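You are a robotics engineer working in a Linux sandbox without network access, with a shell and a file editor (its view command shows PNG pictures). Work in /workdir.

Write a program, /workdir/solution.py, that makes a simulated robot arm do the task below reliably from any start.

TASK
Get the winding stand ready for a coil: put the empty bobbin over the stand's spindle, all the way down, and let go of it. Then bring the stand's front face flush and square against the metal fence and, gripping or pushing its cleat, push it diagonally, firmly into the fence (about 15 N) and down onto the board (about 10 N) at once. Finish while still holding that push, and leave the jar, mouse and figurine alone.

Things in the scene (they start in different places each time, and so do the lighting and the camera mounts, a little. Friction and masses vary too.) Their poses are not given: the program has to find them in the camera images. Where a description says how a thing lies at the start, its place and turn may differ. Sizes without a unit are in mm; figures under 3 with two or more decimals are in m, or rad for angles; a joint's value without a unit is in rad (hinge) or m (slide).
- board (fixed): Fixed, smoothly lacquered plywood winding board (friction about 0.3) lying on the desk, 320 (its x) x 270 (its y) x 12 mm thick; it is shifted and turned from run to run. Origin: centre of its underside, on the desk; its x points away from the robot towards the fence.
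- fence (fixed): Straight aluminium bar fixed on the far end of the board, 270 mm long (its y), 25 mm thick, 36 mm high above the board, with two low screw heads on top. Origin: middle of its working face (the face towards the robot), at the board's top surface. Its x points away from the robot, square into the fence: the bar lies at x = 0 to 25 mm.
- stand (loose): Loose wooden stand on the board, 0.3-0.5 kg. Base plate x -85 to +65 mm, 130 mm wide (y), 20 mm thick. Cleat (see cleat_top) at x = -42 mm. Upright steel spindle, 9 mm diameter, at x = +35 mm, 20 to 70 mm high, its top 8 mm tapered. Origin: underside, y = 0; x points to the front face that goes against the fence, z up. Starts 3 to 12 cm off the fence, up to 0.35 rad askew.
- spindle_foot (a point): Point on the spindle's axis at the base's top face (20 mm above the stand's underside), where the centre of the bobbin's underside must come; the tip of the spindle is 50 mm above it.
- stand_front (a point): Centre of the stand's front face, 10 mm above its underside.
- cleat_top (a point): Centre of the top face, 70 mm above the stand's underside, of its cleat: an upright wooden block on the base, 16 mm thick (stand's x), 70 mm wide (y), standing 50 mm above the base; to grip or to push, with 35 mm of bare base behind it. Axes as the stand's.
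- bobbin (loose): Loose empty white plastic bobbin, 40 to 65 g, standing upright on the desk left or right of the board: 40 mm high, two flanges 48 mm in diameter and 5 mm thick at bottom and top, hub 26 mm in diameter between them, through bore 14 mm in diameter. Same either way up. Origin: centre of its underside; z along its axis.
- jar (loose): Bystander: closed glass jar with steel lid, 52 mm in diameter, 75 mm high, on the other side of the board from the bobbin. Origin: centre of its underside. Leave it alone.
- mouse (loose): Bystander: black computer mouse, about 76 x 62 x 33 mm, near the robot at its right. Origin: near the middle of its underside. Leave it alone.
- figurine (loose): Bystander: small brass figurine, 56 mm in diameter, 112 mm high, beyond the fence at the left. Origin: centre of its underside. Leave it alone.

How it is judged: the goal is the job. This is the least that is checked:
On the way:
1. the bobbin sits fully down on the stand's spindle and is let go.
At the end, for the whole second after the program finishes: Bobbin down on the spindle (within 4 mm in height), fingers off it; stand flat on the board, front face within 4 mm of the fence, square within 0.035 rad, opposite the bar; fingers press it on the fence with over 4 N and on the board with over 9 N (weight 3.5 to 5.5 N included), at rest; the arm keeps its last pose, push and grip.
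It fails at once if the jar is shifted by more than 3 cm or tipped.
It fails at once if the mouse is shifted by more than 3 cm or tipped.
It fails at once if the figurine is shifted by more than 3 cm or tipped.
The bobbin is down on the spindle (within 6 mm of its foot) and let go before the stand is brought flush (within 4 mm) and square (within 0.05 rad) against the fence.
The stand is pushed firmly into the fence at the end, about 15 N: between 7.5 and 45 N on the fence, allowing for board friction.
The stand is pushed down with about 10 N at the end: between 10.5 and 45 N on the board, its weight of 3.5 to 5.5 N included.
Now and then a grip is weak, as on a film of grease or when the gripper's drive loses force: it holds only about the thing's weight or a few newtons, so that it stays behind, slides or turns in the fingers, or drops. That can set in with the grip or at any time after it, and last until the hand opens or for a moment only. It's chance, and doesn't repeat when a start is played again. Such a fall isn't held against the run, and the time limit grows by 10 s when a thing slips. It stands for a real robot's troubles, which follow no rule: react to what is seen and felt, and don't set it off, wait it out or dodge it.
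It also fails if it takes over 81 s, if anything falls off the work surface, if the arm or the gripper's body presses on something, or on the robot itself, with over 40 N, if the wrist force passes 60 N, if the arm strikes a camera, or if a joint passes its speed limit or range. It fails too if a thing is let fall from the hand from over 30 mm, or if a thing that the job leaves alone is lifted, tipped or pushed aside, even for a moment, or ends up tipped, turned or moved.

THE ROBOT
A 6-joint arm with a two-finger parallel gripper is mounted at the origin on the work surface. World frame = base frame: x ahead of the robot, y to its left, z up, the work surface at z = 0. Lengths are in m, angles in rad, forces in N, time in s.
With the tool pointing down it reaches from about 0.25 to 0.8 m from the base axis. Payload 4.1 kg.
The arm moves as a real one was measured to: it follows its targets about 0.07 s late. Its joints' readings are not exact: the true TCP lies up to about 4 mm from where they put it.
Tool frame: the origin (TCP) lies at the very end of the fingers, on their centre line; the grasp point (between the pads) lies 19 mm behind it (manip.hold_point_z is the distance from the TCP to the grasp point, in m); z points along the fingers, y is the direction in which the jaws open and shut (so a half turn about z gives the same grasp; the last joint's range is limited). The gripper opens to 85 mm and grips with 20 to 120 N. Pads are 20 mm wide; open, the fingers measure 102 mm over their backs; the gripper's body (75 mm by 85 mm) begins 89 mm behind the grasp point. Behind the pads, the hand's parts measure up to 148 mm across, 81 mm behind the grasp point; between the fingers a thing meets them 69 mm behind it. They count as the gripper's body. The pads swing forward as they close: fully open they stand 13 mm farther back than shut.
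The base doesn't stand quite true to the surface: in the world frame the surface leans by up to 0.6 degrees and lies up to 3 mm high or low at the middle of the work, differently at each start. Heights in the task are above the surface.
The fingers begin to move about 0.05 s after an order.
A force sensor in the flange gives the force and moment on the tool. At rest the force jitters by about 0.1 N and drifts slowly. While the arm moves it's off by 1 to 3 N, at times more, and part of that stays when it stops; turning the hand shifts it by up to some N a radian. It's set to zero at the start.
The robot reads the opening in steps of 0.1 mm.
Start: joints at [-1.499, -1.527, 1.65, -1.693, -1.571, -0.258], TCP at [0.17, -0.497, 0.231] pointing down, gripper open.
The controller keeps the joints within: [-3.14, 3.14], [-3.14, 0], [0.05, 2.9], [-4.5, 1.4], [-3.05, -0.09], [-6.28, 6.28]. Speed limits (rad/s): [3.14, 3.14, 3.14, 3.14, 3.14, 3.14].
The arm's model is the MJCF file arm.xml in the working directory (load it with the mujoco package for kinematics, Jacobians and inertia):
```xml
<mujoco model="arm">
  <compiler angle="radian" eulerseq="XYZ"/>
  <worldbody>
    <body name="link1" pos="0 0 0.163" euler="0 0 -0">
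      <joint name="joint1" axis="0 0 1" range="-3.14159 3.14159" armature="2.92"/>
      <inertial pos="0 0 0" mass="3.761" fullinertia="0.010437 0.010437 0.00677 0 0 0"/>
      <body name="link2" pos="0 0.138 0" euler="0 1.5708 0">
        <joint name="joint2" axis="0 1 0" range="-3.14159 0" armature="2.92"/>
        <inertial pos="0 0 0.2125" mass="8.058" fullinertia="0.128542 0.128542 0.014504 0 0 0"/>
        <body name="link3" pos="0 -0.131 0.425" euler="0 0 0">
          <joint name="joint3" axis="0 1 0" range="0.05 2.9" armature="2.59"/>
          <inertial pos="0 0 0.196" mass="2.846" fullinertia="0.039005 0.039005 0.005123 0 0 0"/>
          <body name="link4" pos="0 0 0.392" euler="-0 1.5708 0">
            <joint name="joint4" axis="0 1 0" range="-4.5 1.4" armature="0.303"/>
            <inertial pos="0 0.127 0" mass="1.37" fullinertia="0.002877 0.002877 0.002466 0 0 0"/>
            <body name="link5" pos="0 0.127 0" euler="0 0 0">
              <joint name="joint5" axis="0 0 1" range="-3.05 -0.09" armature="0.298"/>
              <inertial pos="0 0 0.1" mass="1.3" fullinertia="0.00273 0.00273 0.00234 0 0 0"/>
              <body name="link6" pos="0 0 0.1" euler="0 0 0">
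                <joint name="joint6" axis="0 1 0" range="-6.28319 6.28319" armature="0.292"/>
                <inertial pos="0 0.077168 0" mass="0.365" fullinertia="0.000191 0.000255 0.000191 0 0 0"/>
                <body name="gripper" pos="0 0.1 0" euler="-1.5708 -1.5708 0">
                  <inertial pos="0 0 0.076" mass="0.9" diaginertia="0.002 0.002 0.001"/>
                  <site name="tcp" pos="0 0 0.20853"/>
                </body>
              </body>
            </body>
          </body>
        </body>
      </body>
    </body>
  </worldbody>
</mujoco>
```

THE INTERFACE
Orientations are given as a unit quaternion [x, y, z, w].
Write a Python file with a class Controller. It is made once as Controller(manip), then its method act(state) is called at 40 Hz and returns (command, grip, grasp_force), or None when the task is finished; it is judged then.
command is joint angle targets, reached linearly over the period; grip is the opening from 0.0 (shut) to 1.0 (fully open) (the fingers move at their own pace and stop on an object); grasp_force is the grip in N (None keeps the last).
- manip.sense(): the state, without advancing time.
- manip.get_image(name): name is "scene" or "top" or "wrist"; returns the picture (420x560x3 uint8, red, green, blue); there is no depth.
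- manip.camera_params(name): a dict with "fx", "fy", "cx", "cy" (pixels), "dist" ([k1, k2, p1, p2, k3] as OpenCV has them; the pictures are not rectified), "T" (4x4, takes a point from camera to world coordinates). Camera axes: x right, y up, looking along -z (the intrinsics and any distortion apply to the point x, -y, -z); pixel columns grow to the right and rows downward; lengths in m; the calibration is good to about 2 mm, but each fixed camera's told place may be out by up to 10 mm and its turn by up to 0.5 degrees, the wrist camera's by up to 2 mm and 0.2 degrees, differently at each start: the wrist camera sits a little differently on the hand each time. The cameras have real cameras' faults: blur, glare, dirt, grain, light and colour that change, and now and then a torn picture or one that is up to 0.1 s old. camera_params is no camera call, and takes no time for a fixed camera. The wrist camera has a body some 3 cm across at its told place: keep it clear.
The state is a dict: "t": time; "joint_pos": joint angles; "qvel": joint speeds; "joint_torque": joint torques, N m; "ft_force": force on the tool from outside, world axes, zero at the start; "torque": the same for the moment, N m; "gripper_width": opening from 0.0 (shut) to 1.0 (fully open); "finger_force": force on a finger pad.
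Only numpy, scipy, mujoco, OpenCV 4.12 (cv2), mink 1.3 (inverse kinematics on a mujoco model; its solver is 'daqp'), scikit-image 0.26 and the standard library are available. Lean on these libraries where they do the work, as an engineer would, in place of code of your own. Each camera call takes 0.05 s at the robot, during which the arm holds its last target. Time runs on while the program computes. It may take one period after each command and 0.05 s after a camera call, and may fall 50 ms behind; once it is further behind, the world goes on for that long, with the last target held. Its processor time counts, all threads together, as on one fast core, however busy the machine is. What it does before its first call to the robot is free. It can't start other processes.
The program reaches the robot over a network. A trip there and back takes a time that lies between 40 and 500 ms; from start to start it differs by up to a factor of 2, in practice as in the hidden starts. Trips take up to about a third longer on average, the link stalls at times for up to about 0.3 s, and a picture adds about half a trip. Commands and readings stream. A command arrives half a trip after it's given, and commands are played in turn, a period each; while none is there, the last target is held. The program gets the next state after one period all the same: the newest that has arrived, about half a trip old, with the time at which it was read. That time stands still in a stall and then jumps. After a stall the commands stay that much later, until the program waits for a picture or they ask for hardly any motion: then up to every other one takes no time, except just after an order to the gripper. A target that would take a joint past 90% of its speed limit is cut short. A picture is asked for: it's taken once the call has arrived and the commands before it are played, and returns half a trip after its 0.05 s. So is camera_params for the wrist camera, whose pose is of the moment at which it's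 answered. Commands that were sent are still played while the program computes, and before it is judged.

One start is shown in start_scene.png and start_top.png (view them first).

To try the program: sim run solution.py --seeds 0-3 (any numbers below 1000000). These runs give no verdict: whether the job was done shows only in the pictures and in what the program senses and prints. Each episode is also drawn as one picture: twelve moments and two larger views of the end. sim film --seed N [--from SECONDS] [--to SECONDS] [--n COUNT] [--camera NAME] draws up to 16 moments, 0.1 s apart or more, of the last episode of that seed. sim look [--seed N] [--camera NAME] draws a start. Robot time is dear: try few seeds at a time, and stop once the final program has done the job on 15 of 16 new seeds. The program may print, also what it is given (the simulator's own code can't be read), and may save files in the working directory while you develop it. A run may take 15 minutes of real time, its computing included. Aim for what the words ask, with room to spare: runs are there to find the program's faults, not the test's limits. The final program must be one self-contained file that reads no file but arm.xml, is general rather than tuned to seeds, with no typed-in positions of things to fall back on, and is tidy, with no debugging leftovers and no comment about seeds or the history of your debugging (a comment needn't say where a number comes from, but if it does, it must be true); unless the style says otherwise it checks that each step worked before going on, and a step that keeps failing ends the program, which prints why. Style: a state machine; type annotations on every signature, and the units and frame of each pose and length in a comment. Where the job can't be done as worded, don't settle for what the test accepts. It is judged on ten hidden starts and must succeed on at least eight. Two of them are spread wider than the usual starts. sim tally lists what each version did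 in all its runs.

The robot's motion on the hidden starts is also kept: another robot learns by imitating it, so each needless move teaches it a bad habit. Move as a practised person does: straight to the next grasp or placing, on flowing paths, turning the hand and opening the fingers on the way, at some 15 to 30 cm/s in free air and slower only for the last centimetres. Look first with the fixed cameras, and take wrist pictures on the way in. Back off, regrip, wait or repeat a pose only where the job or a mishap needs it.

View /workdir/start_scene.png

View /workdir/start_top.png

```bash
cd /workdir; ls -la; cat arm.xml | head -5; sim --help; nproc; python -V
```

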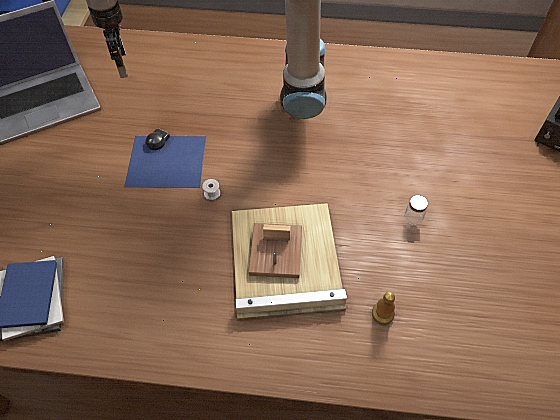

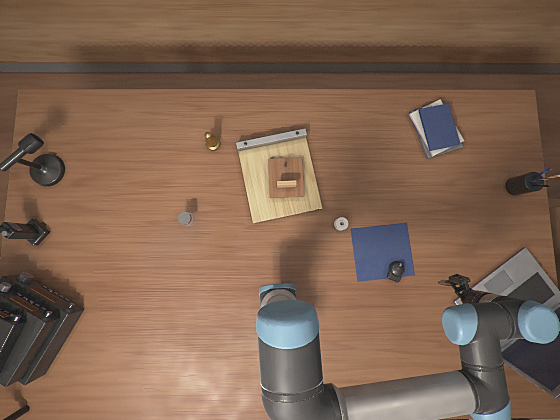

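```text
total 728
drwxr-xr-x  3 agent agent   4096 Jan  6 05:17 .
drwxr-xr-x 23 root  root    4096 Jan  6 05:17 ..
-rw-r--r--  1 agent agent   1909 Jan  1  1970 arm.xml
drwxr-xr-x  2 agent agent   4096 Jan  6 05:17 pics
-rw-r--r--  1 agent agent 377305 Jan  1  1970 start_scene.png
-rw-r--r--  1 agent agent 346491 Jan  1  1970 start_top.png
<mujoco model="arm">
  <compiler angle="radian" eulerseq="XYZ"/>
  <worldbody>
    <body name="link1" pos="0 0 0.163" euler="0 0 -0">
      <joint name="joint1" axis="0 0 1" range="-3.14159 3.14159" armature="2.92"/>
usage: sim [-h] {run,look,film,tally} ...

positional arguments:
  {run,look,film,tally}

options:
  -h, --help            show this help message and exit
4
Python 3.13.15
```

```bash
cd /workdir; for c in run look film tally; do sim $c --help; done; ls pics; sim tally; pip list 2>/dev/null
```

```text
usage: sim run [-h] [--seeds SEEDS] [--film] program

positional arguments:
  program

options:
  -h, --help     show this help message and exit
  --seeds SEEDS
  --film
usage: sim look [-h] [--seed SEED] [--camera CAMERA]

options:
  -h, --help       show this help message and exit
  --seed SEED
  --camera CAMERA
usage: sim film [-h] [--seed SEED] [--from START] [--to STOP] [--n N]
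                [--camera CAMERA]

options:
  -h, --help       show this help message and exit
  --seed SEED
  --from START
  --to STOP
  --n N
  --camera CAMERA
usage: sim tally [-h] [program]

positional arguments:
  program

options:
  -h, --help  show this help message and exit
no runs yet
```

```bash
cd /workdir; sim look --seed 1; sim look --seed 1 --camera wrist; sim look --seed 2 --camera top; ls pics
```

```bash
cd /workdir; mkdir -p dev data; cat > dev/probe0.py <<'E'
import numpy as np, cv2, pickle, time, os
class Controller:
    def __init__(s, manip):
        s.m=manip
        print([a for a in dir(manip) if not a.startswith('__')], manip.hold_point_z)
        print(manip.sense())
        d={}
        for n in ['top','scene','wrist']:
            p=manip.camera_params(n); im=manip.get_image(n); d[n]=(p,im); print(n,p,manip.sense()['t'])
        d['state']=manip.sense()
        k=len(os.listdir('/workdir/data'))
        pickle.dump(d,open(f'/workdir/data/start_{k:03d}_{os.getpid()}.pkl','wb'))
    def act(s,st):
        print(st['t'])
        return None
E
sim run dev/probe0.py --seeds 0-0; ls data
```

```text
picture: /workdir/pics/look_1.png
picture: /workdir/pics/look_2.png
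picture: /workdir/pics/look_3.png
look_1.png
look_2.png
look_3.png
```

```text
seed 0: ran (2.01 s)
  peaks (forces smoothed over 0.04 s; joint_speed as a share of its limit): {'wrist_N': 0.02, 'joint_speed': 0.0}
  printed:
    ['IKError', 'camera_params', 'get_image', 'hold_point_z', 'sense'] 0.0188
    {'t': 0.0, 'joint_pos': array([-1.499112, -1.527108,  1.649628, -1.6932  , -1.5708  , -0.258132]), 'qvel': array([ 0.00056179, -0.00013165, -0.00126589, -0.00021985, -0.00077413,
           -0.00028733]), 'joint_torque': array([-4.80938744e-02, -2.45568852e+01, -2.29573502e+01, -2.56401104e+00,
           -8.28023946e-03,  2.09695529e-02]), 'ft_force': array([0., 0., 0.]), 'torque': array([-5.15648641e-05, -7.25534112e-04,  4.38883130e-04]), 'finger_force': 0.0, 'gripper_width': 0.9997189695550351}
    top {'fx': 320.55625000000003, 'fy': 320.6525, 'cx': 281.67, 'cy': 203.83875, 'dist': array([-0.0326 ,  0.03686, -0.00016, -0.00024, -0.01284]), 'T': array([[-0.01016177,  0.98883856, -0.14864399,  0.3203944 ],
           [-0.99994032, -0.01064524, -0.00245725, -0.01603319],
           [-0.00401218,  0.14861015,  0.98888772,  1.20948831],
           [ 0.        ,  0.        ,  0.        ,  1.        ]])} 0.15
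    scene {'fx': 539.5833333333334, 'fy': 539.5833333333334, 'cx': 279.5, 'cy': 209.5, 'dist': array([0., 0., 0., 0., 0.]), 'T': array([[-0.07380426, -0.82488947,  0.56045544,  1.29322456],
           [ 0.99717397, -0.06895033,  0.0298316 ,  0.05026057],
           [ 0.01403581,  0.56107328,  0.82764713,  1.29337653],
           [ 0.        ,  0.        ,  0.        ,  1.        ]])} 0.3667
    wrist {'fx': 344.56625, 'fy': 344.18125000000003, 'cx': 283.035, 'cy': 212.25625, 'dist': array([-5.146e-02,  5.475e-02, -4.000e-05,  1.700e-04, -1.769e-02]), 'T': array([[-9.46135175e-01,  3.13912903e-01,  7.92900932e-02,
             1.82208482e-01],
           [-3.23771742e-01, -9.17549943e-01, -2.30811526e-01,
            -5.68531114e-01],
           [ 2.97904204e-04, -2.44050795e-01,  9.69762404e-01,
             4.18453167e-01],
           [ 0.00000000e+00,  0.00000000e+00,  0.00000000e+00,
             1.00000000e+00]])} 0.6583
    0.6583
1 run
start_000_1097.pkl
```

View /workdir/pics/look_1.png

View /workdir/pics/look_2.png

View /workdir/pics/look_3.png

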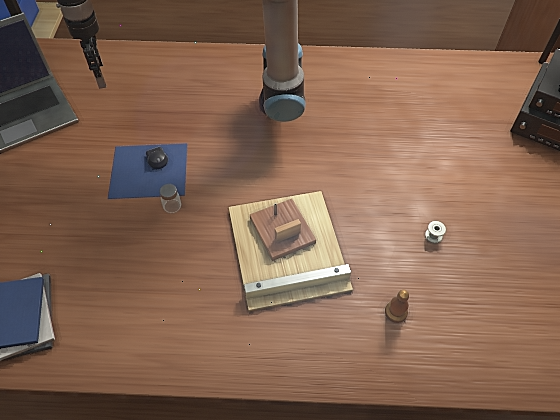

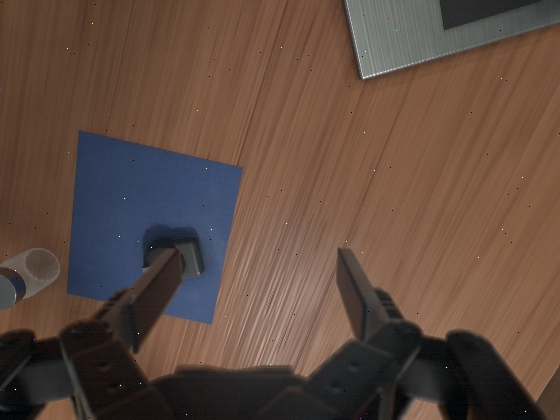

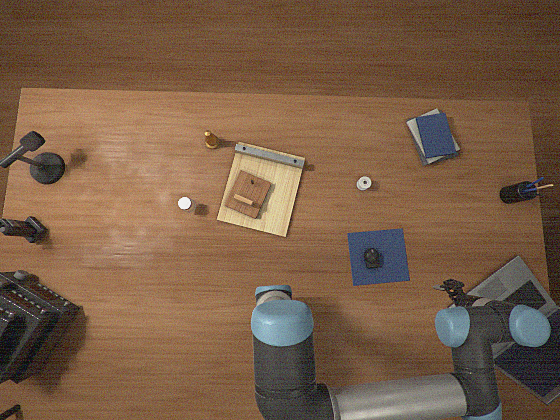

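```bash
cd /workdir; rm pics/look_*; for s in $(seq 0 39); do for c in top scene; do f=$(sim look --seed $s --camera $c | awk '{print $2}'); cp $f data/look_${c}_$s.png; done; done; 
python -c "
import cv2,numpy as np
for k in range(2):
  ims=[cv2.resize(cv2.imread(f'data/look_top_{s}.png')[90:290,150:430],None,fx=1.4,fy=1.4,interpolation=cv2.INTER_CUBIC) for s in range(20*k,20*k+20)]
  for i,m in enumerate(ims): cv2.putText(m,str(i+20*k),(5,20),0,0.7,(255,255,255),2)
  cv2.imwrite(f'pics/m{k}.png',np.vstack([np.hstack(ims[i*5:i*5+5]) for i in range(4)]))
print(cv2.imread('data/look_top_0.png').shape)
"; sim tally
```

```text
(420, 560, 3)
version 1, dev/probe0.py: 1 runs, on seeds 0; peak wrist force 0 N, highest fall 0 mm, largest shift of a thing to be left alone 0 mm
The program as it stands hasn't run.
```

View /workdir/pics/m0.png

View /workdir/pics/m1.png

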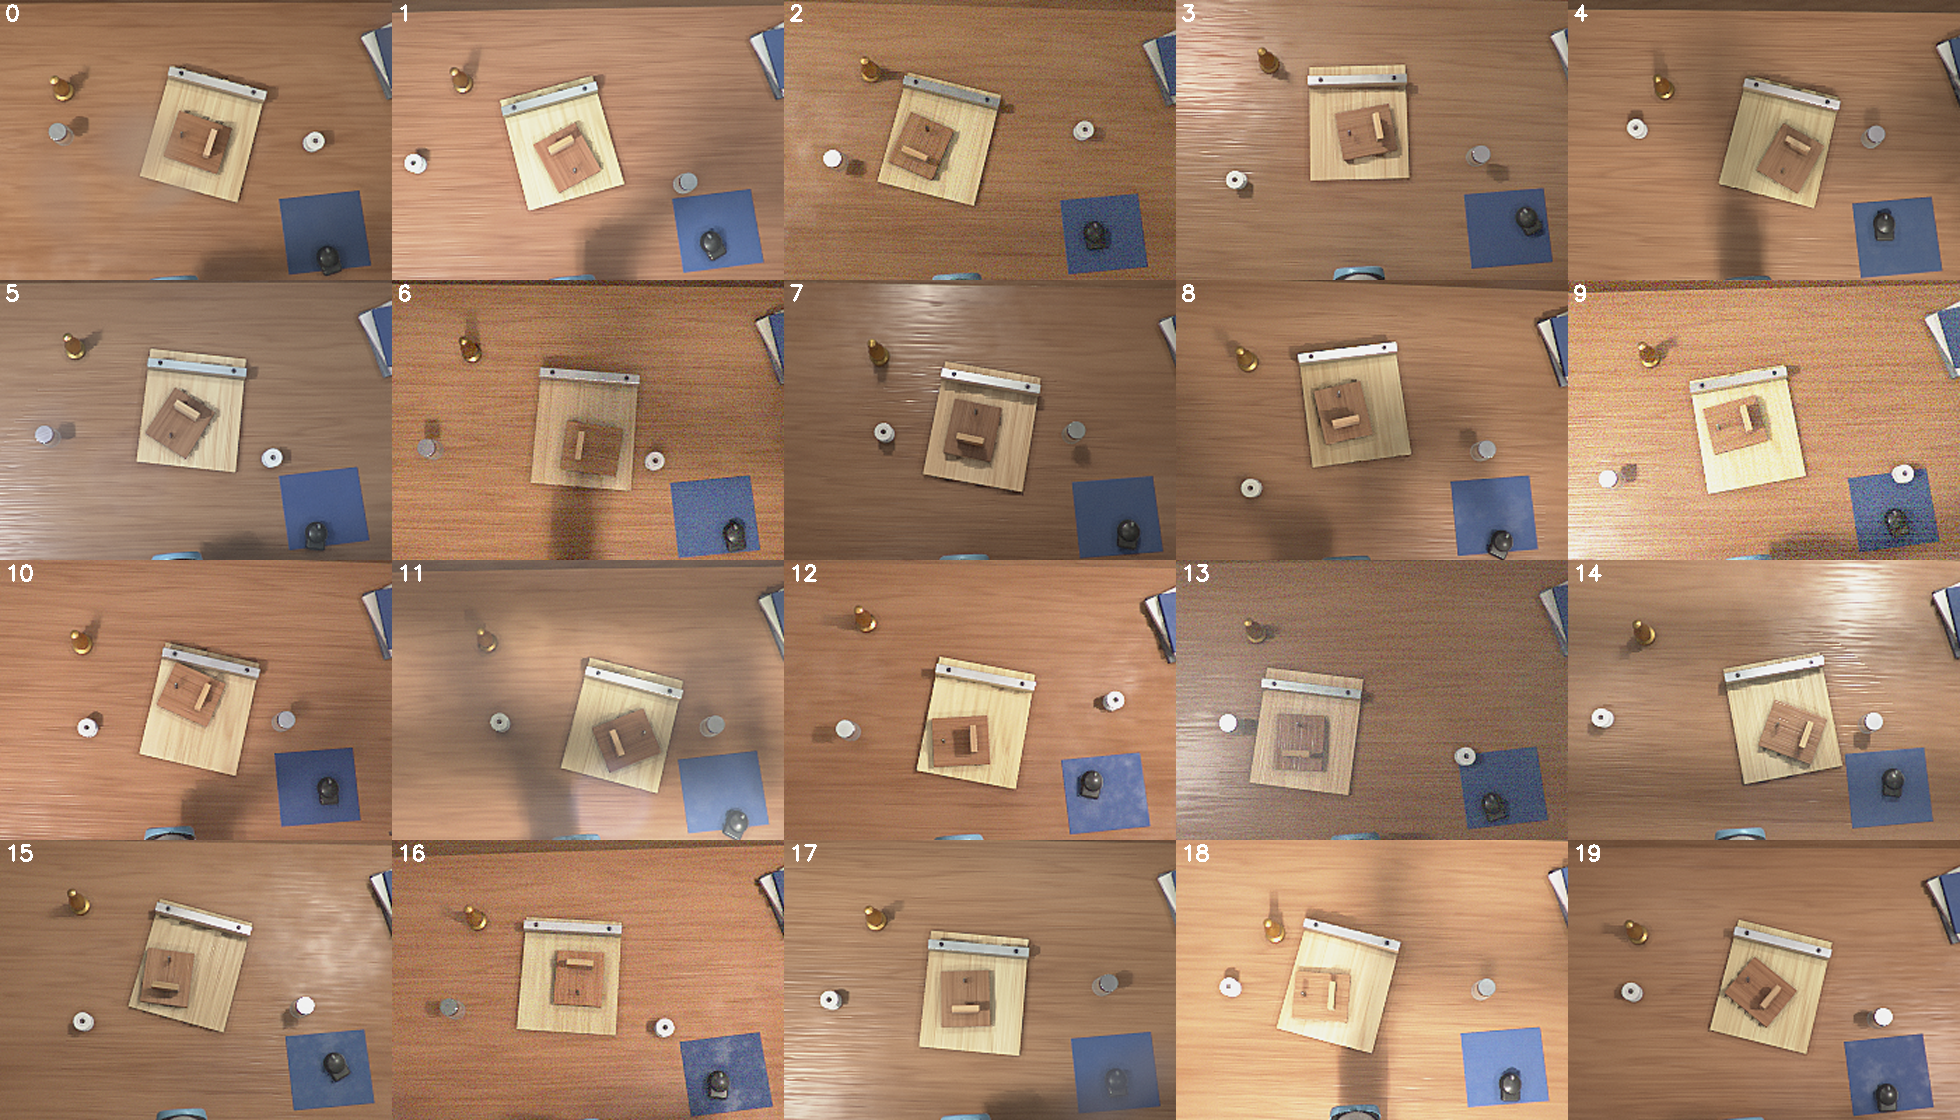

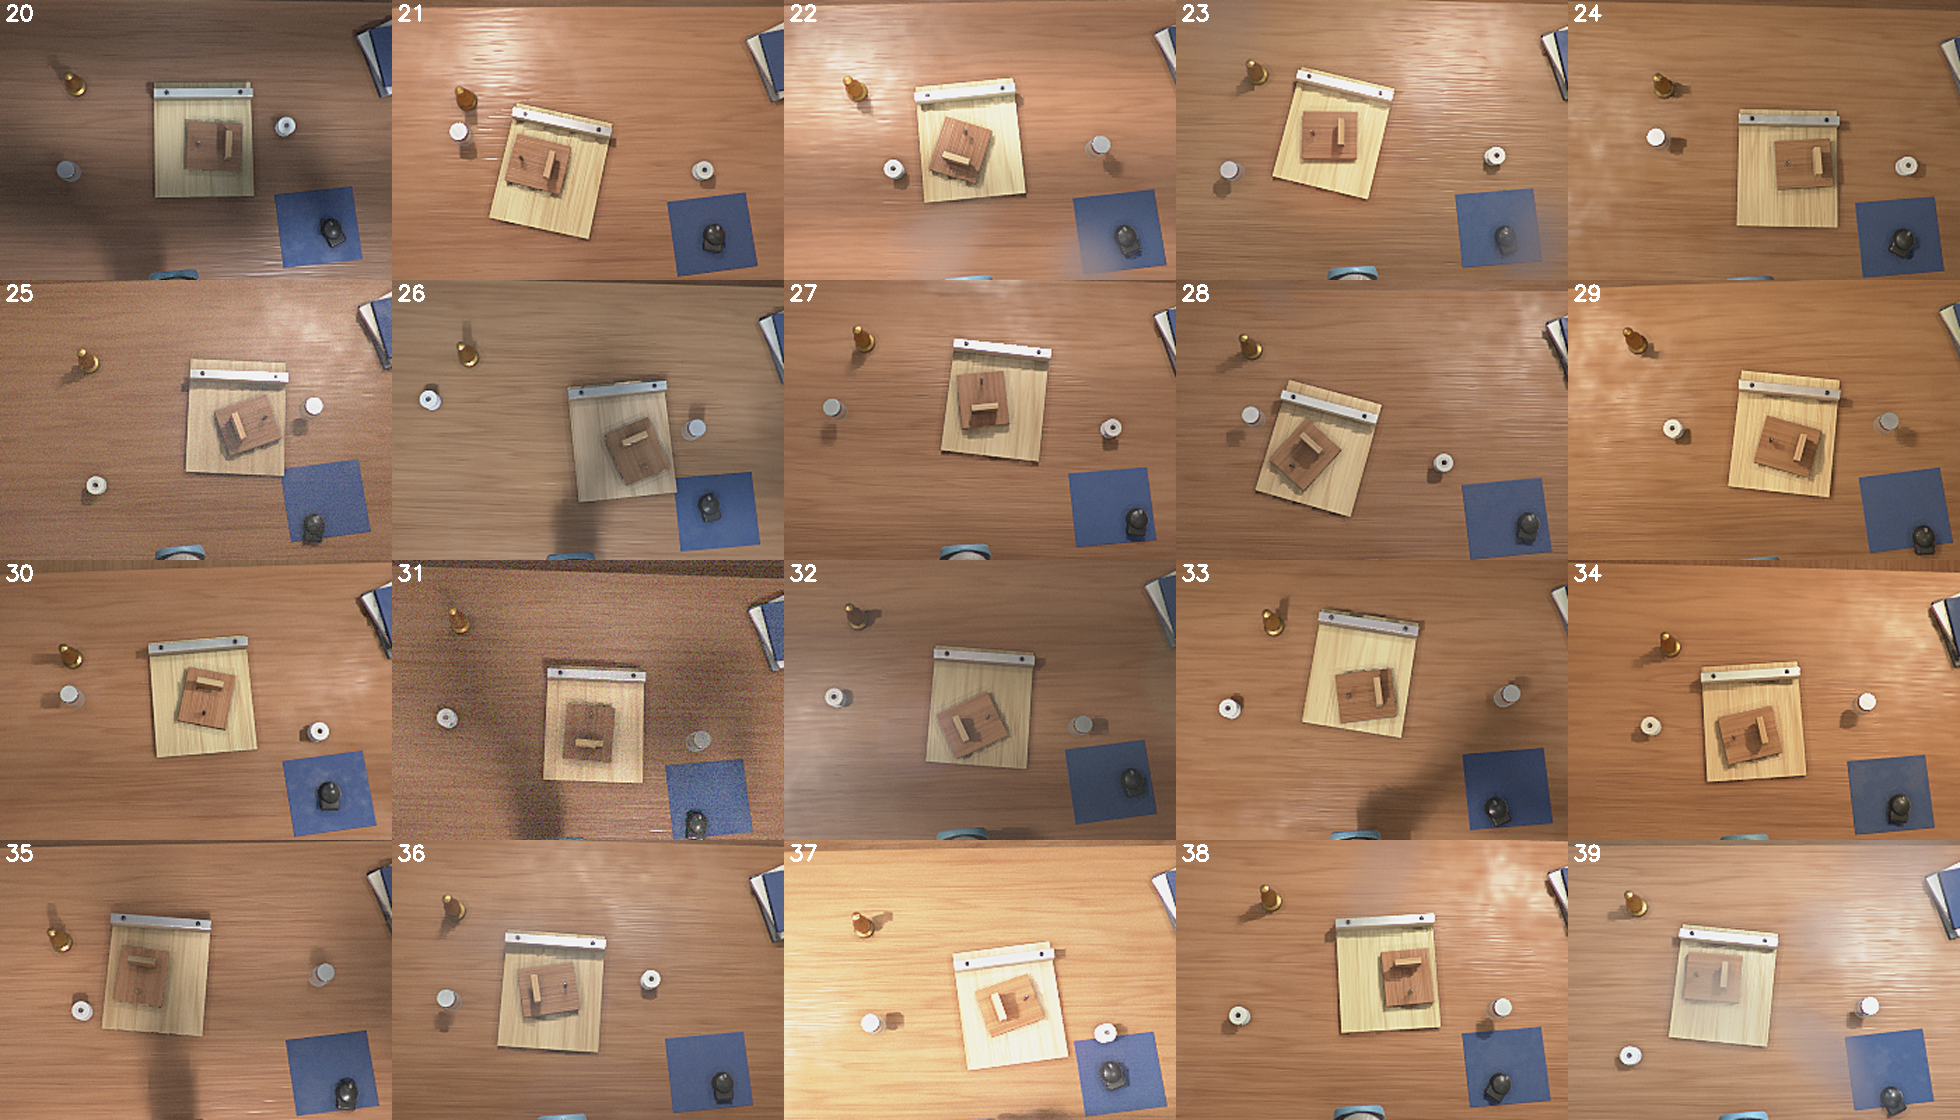

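```bash
cd /workdir; python -c "
import cv2,numpy as np
ims=[cv2.resize(cv2.imread(f'data/look_scene_{s}.png')[140:350,130:470],None,fx=1.45,fy=1.45,interpolation=cv2.INTER_CUBIC) for s in [0,3,6,9,11,13,14,18,20,25,26,31,35,37,39,21]]
cv2.imwrite(f'pics/m0.png',np.vstack([np.hstack(ims[i*4:i*4+4]) for i in range(4)]))
ims=[cv2.resize(cv2.imread(f'data/look_{c}_{s}.png')[a:a+150,b:b+240],None,fx=4,fy=4,interpolation=cv2.INTER_CUBIC) for s in [0,13] for c,a,b in [('top',110,160),('scene',180,170)]]
cv2.imwrite(f'pics/m1.png',np.vstack([np.hstack(ims[i*2:i*2+2]) for i in range(2)]))
"
```

View /workdir/pics/m0.png

View /workdir/pics/m1.png

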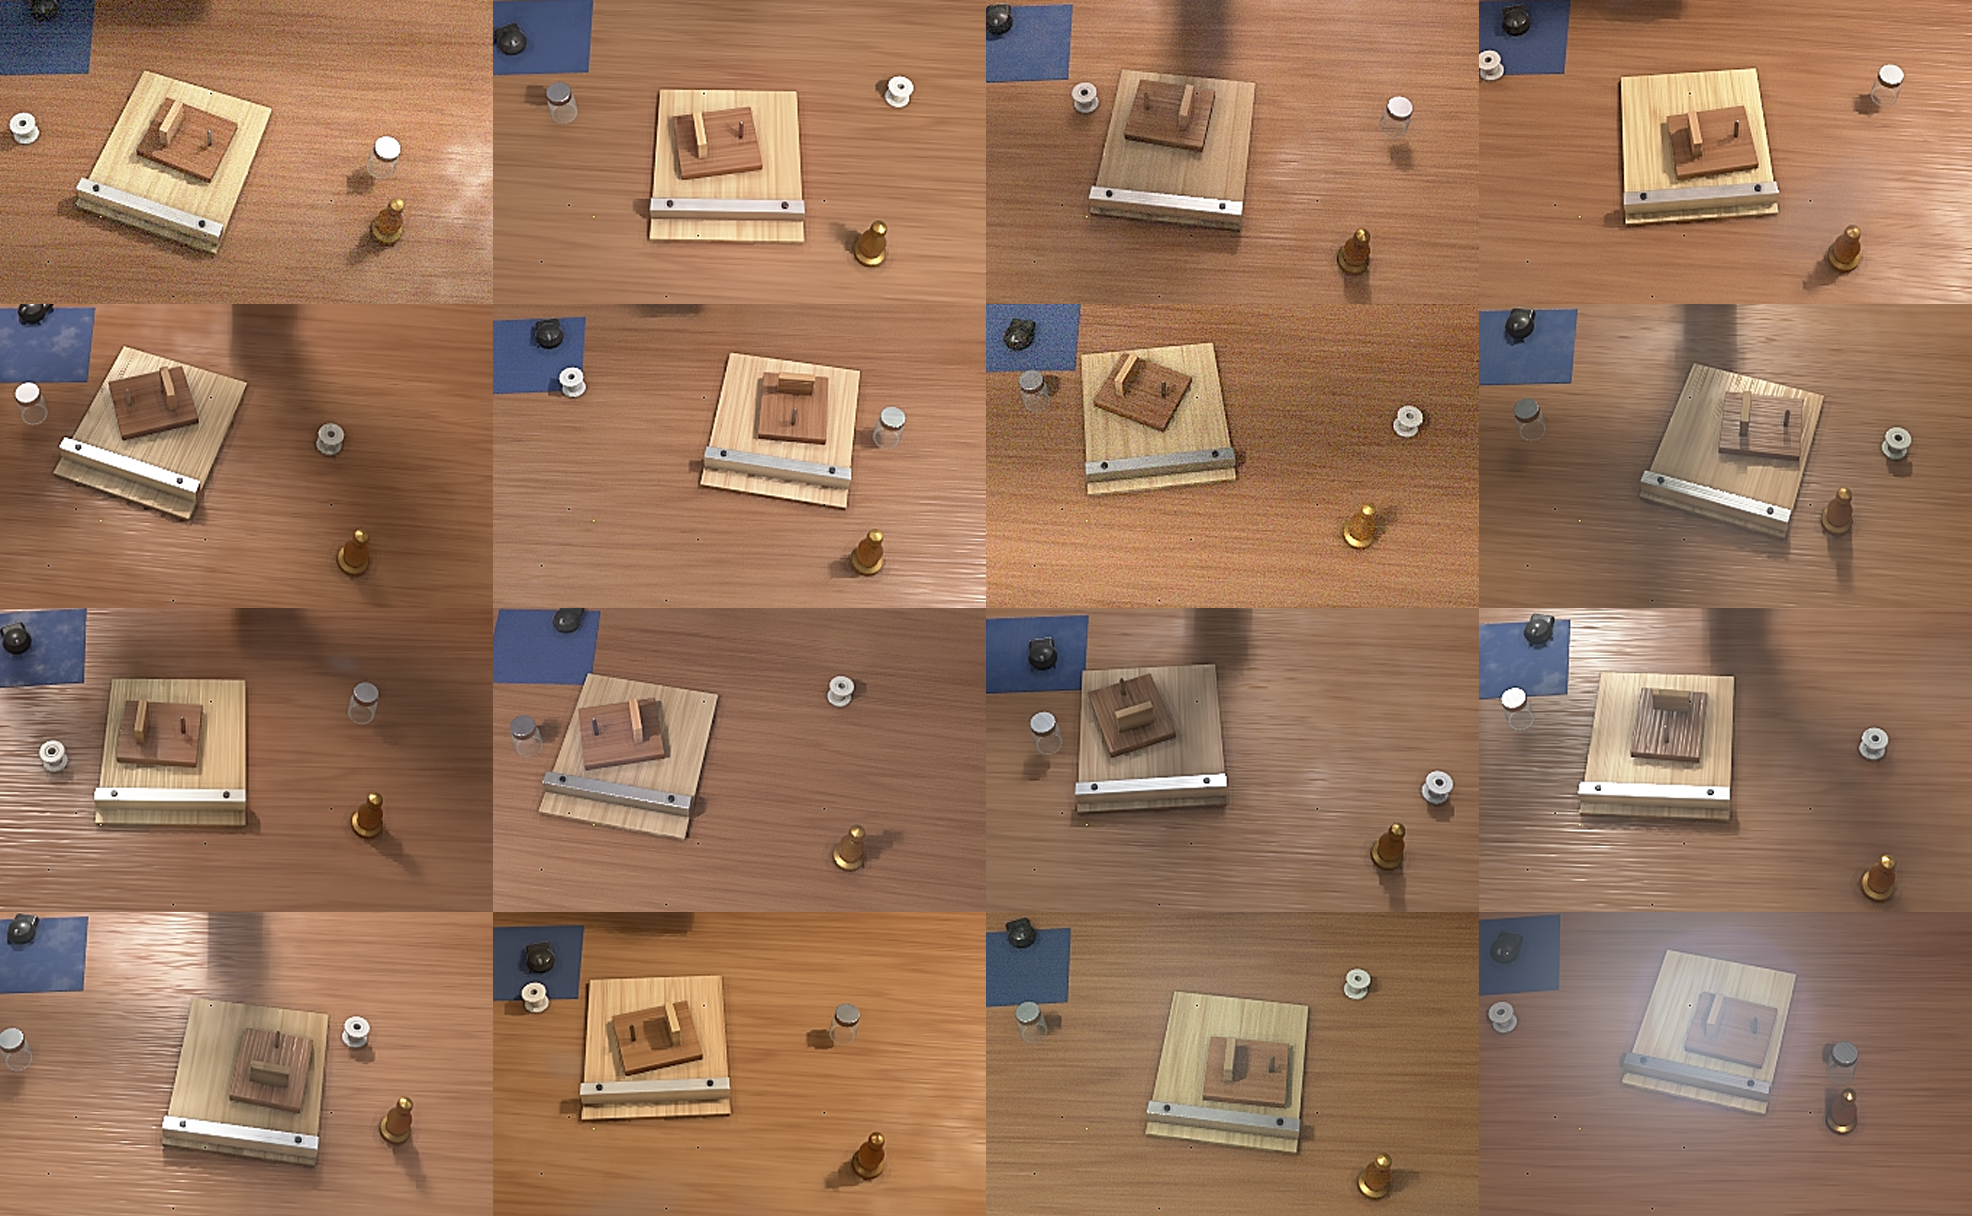

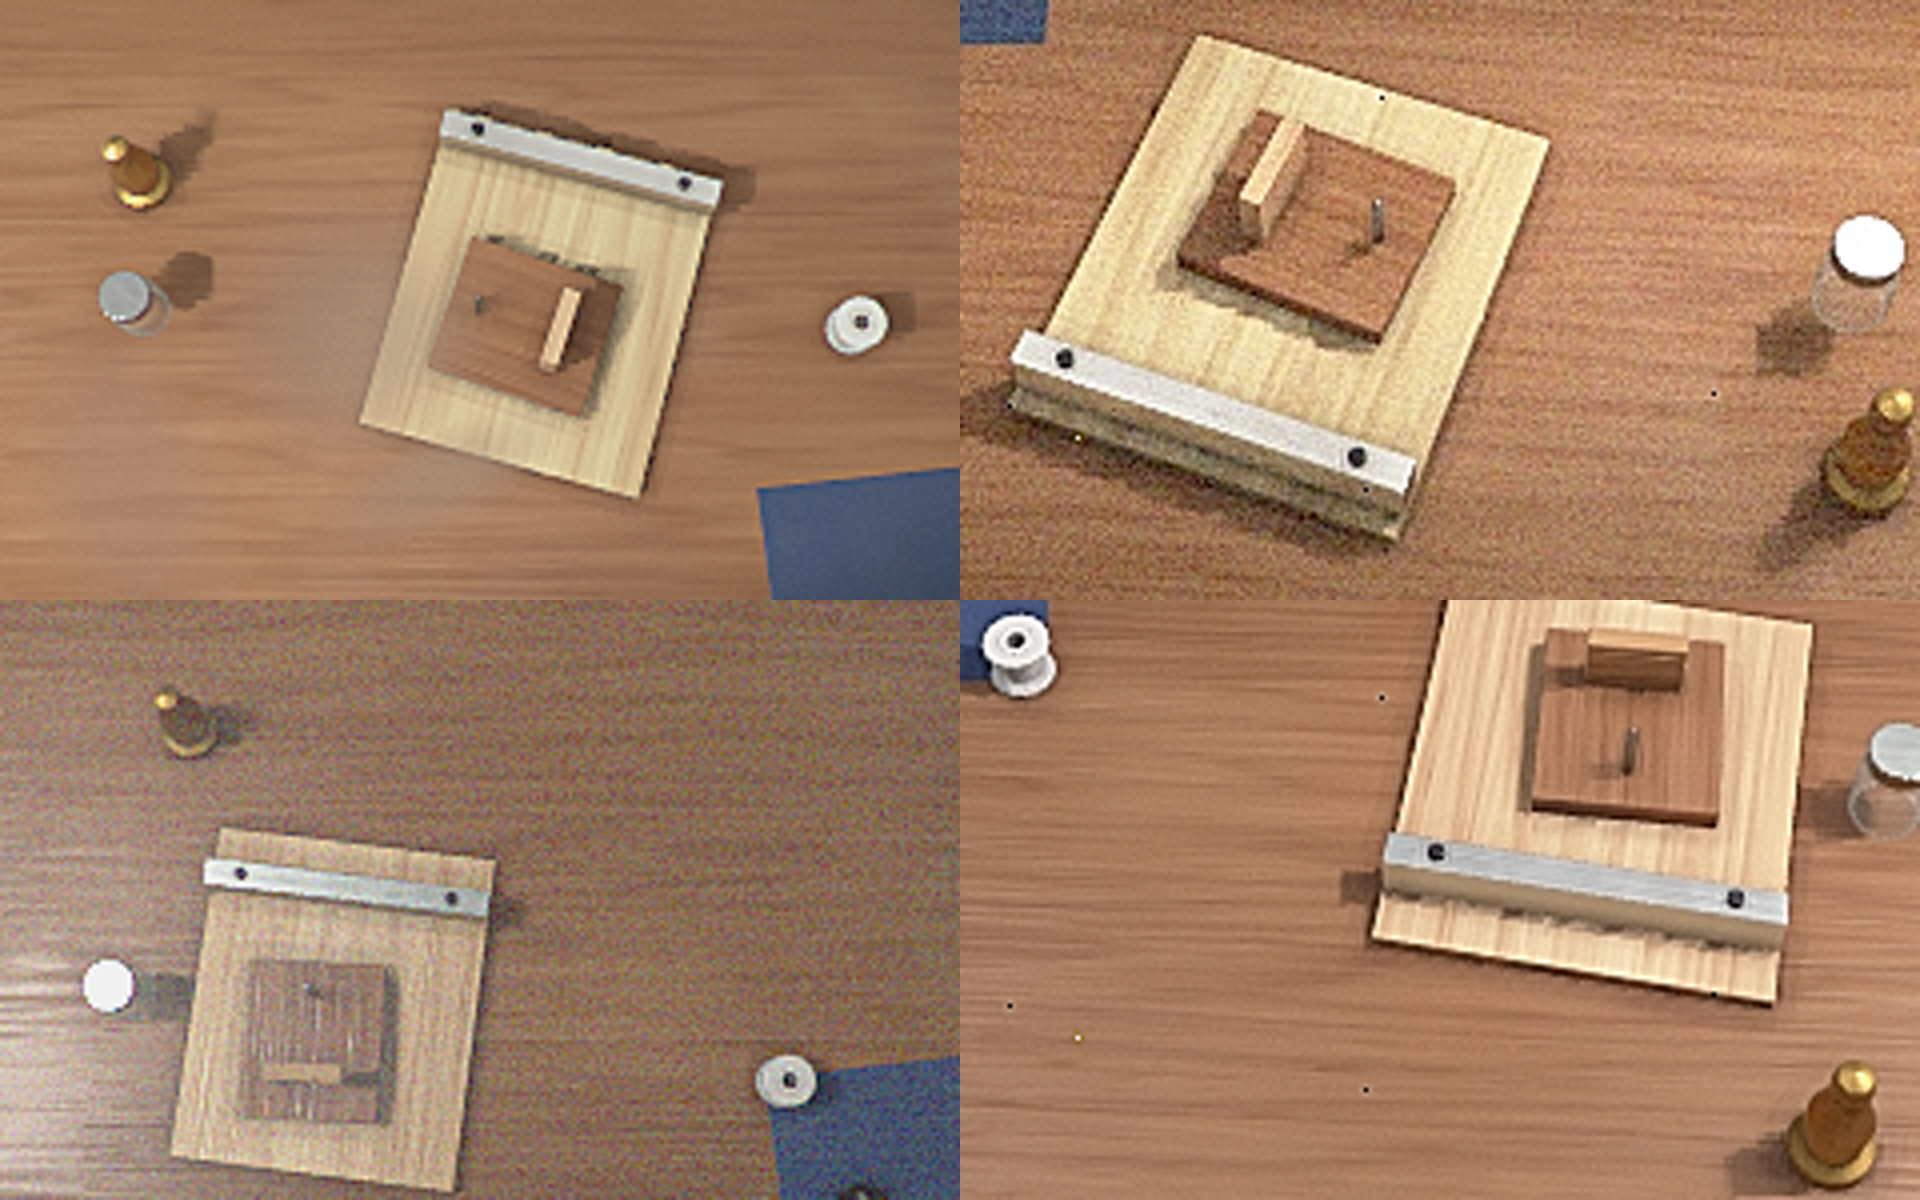

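```bash
cd /workdir; mv data/start_000* data/s_0.pkl; cat > dev/probe0.py <<'E'
import pickle
class Controller:
    def __init__(s, manip):
        d={}
        for n in ['top','scene','wrist']:
            p=manip.camera_params(n); im=manip.get_image(n); d[n]=(p,im)
        d['state']=manip.sense(); print(d['state']['t'])
        pickle.dump(d,open('/workdir/data/last.pkl','wb'))
    def act(s,st):
        return None
E
for s in 6 13 18 21 26 31 37; do sim run dev/probe0.py --seeds $s | tail -2|head -1; mv data/last.pkl data/s_$s.pkl; done
python -c "
import pickle,numpy as np,mujoco
from scipy.spatial.transform import Rotation as R
np.set_printoptions(precision=4,suppress=True,linewidth=150)
m=mujoco.MjModel.from_xml_path('arm.xml');D=mujoco.MjData(m)
for s in [0,6,13,18,21,26,31,37]:
  d=pickle.load(open(f'data/s_{s}.pkl','rb'))
  D.qpos[:]=d['state']['joint_pos'];mujoco.mj_kinematics(m,D);T=np.eye(4);T[:3,:3]=D.site_xmat[0].reshape(3,3);T[:3,3]=D.site_xpos[0]
  M=np.linalg.inv(T)@d['wrist'][0]['T']
  print(s,[ (d[c][0]['T'][:3,3],R.from_matrix(d[c][0]['T'][:3,:3]).as_euler('xyz',degrees=True),d[c][0]['fx']) for c in ['top','scene']]);print('   ',M[:3,3],R.from_matrix(M[:3,:3]).as_euler('xyz',degrees=True),d['wrist'][0]['fx'])
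print(T,M)
"
```

```text
    0.4833
    0.4333
    0.6167
    0.55
    0.6583
    0.525
    0.4333
0 [(array([ 0.3204, -0.016 ,  1.2095]), array([  8.5465,   0.2299, -90.5822]), 320.55625000000003), (array([1.2932, 0.0503, 1.2934]), array([34.1339, -0.8042, 94.2329]), 539.5833333333334)]
    [ 0.0719  0.0117 -0.1873] [165.8781   0.0191  90.0054] 344.56625
6 [(array([ 0.3445, -0.0147,  1.2232]), array([  7.307 ,  -0.0747, -89.312 ]), 320.55625000000003), (array([1.305 , 0.0511, 1.2796]), array([34.3236, -0.3422, 93.2647]), 539.5833333333334)]
    [ 0.0719  0.0117 -0.1873] [165.8805   0.0183  90.0047] 344.56625
13 [(array([ 0.342 , -0.0037,  1.2353]), array([  7.3758,   0.5396, -90.6176]), 320.55625000000003), (array([1.3236, 0.0566, 1.2723]), array([35.5983,  0.3542, 92.8995]), 539.5833333333334)]
    [ 0.0719  0.0117 -0.1873] [165.8805   0.0183  90.0054] 344.56625
18 [(array([ 0.3112, -0.0183,  1.2249]), array([  7.6781,   1.3606, -88.6308]), 320.55625000000003), (array([1.2946, 0.0597, 1.2621]), array([34.3482, -0.0042, 94.0615]), 539.5833333333334)]
    [ 0.0719  0.0117 -0.1873] [165.8818   0.0186  90.0054] 344.56625
21 [(array([0.3424, 0.0235, 1.2224]), array([  8.134 ,  -1.6458, -91.2277]), 320.55625000000003), (array([1.3044, 0.0437, 1.286 ]), array([33.8568,  0.7313, 90.9   ]), 539.5833333333334)]
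    [ 0.0719  0.0117 -0.1873] [165.8794   0.0173  90.0047] 344.56625
26 [(array([0.3347, 0.0184, 1.2315]), array([  6.5667,  -0.7007, -89.2298]), 320.55625000000003), (array([1.3056, 0.0518, 1.2557]), array([34.9938,  0.5296, 93.6099]), 539.5833333333334)]
    [ 0.0719  0.0117 -0.1873] [165.8788   0.0193  90.0047] 344.56625
31 [(array([0.3011, 0.0087, 1.2317]), array([ 10.1363,  -1.4426, -89.046 ]), 320.55625000000003), (array([1.2867, 0.0444, 1.2838]), array([34.3093,  0.7441, 92.5089]), 539.5833333333334)]
    [ 0.0719  0.0117 -0.1873] [165.8803   0.019   90.0048] 344.56625
37 [(array([0.3133, 0.0241, 1.2092]), array([  9.3376,  -0.2855, -90.8114]), 320.55625000000003), (array([1.3201, 0.0879, 1.269 ]), array([35.7428,  1.0154, 93.7092]), 539.5833333333334)]
    [ 0.0719  0.0117 -0.1873] [165.8812   0.0185  90.0061] 344.56625
[[ 0.3239 -0.9461 -0.      0.17  ]
 [-0.9461 -0.3239  0.0001 -0.4967]
 [-0.0001 -0.     -1.      0.2311]
 [ 0.      0.      0.      1.    ]] [[-0.0001  0.9698  0.2439  0.0719]
 [ 1.      0.0002 -0.0003  0.0117]
 [-0.0003  0.2439 -0.9698 -0.1873]
 [ 0.      0.      0.      1.    ]]
```

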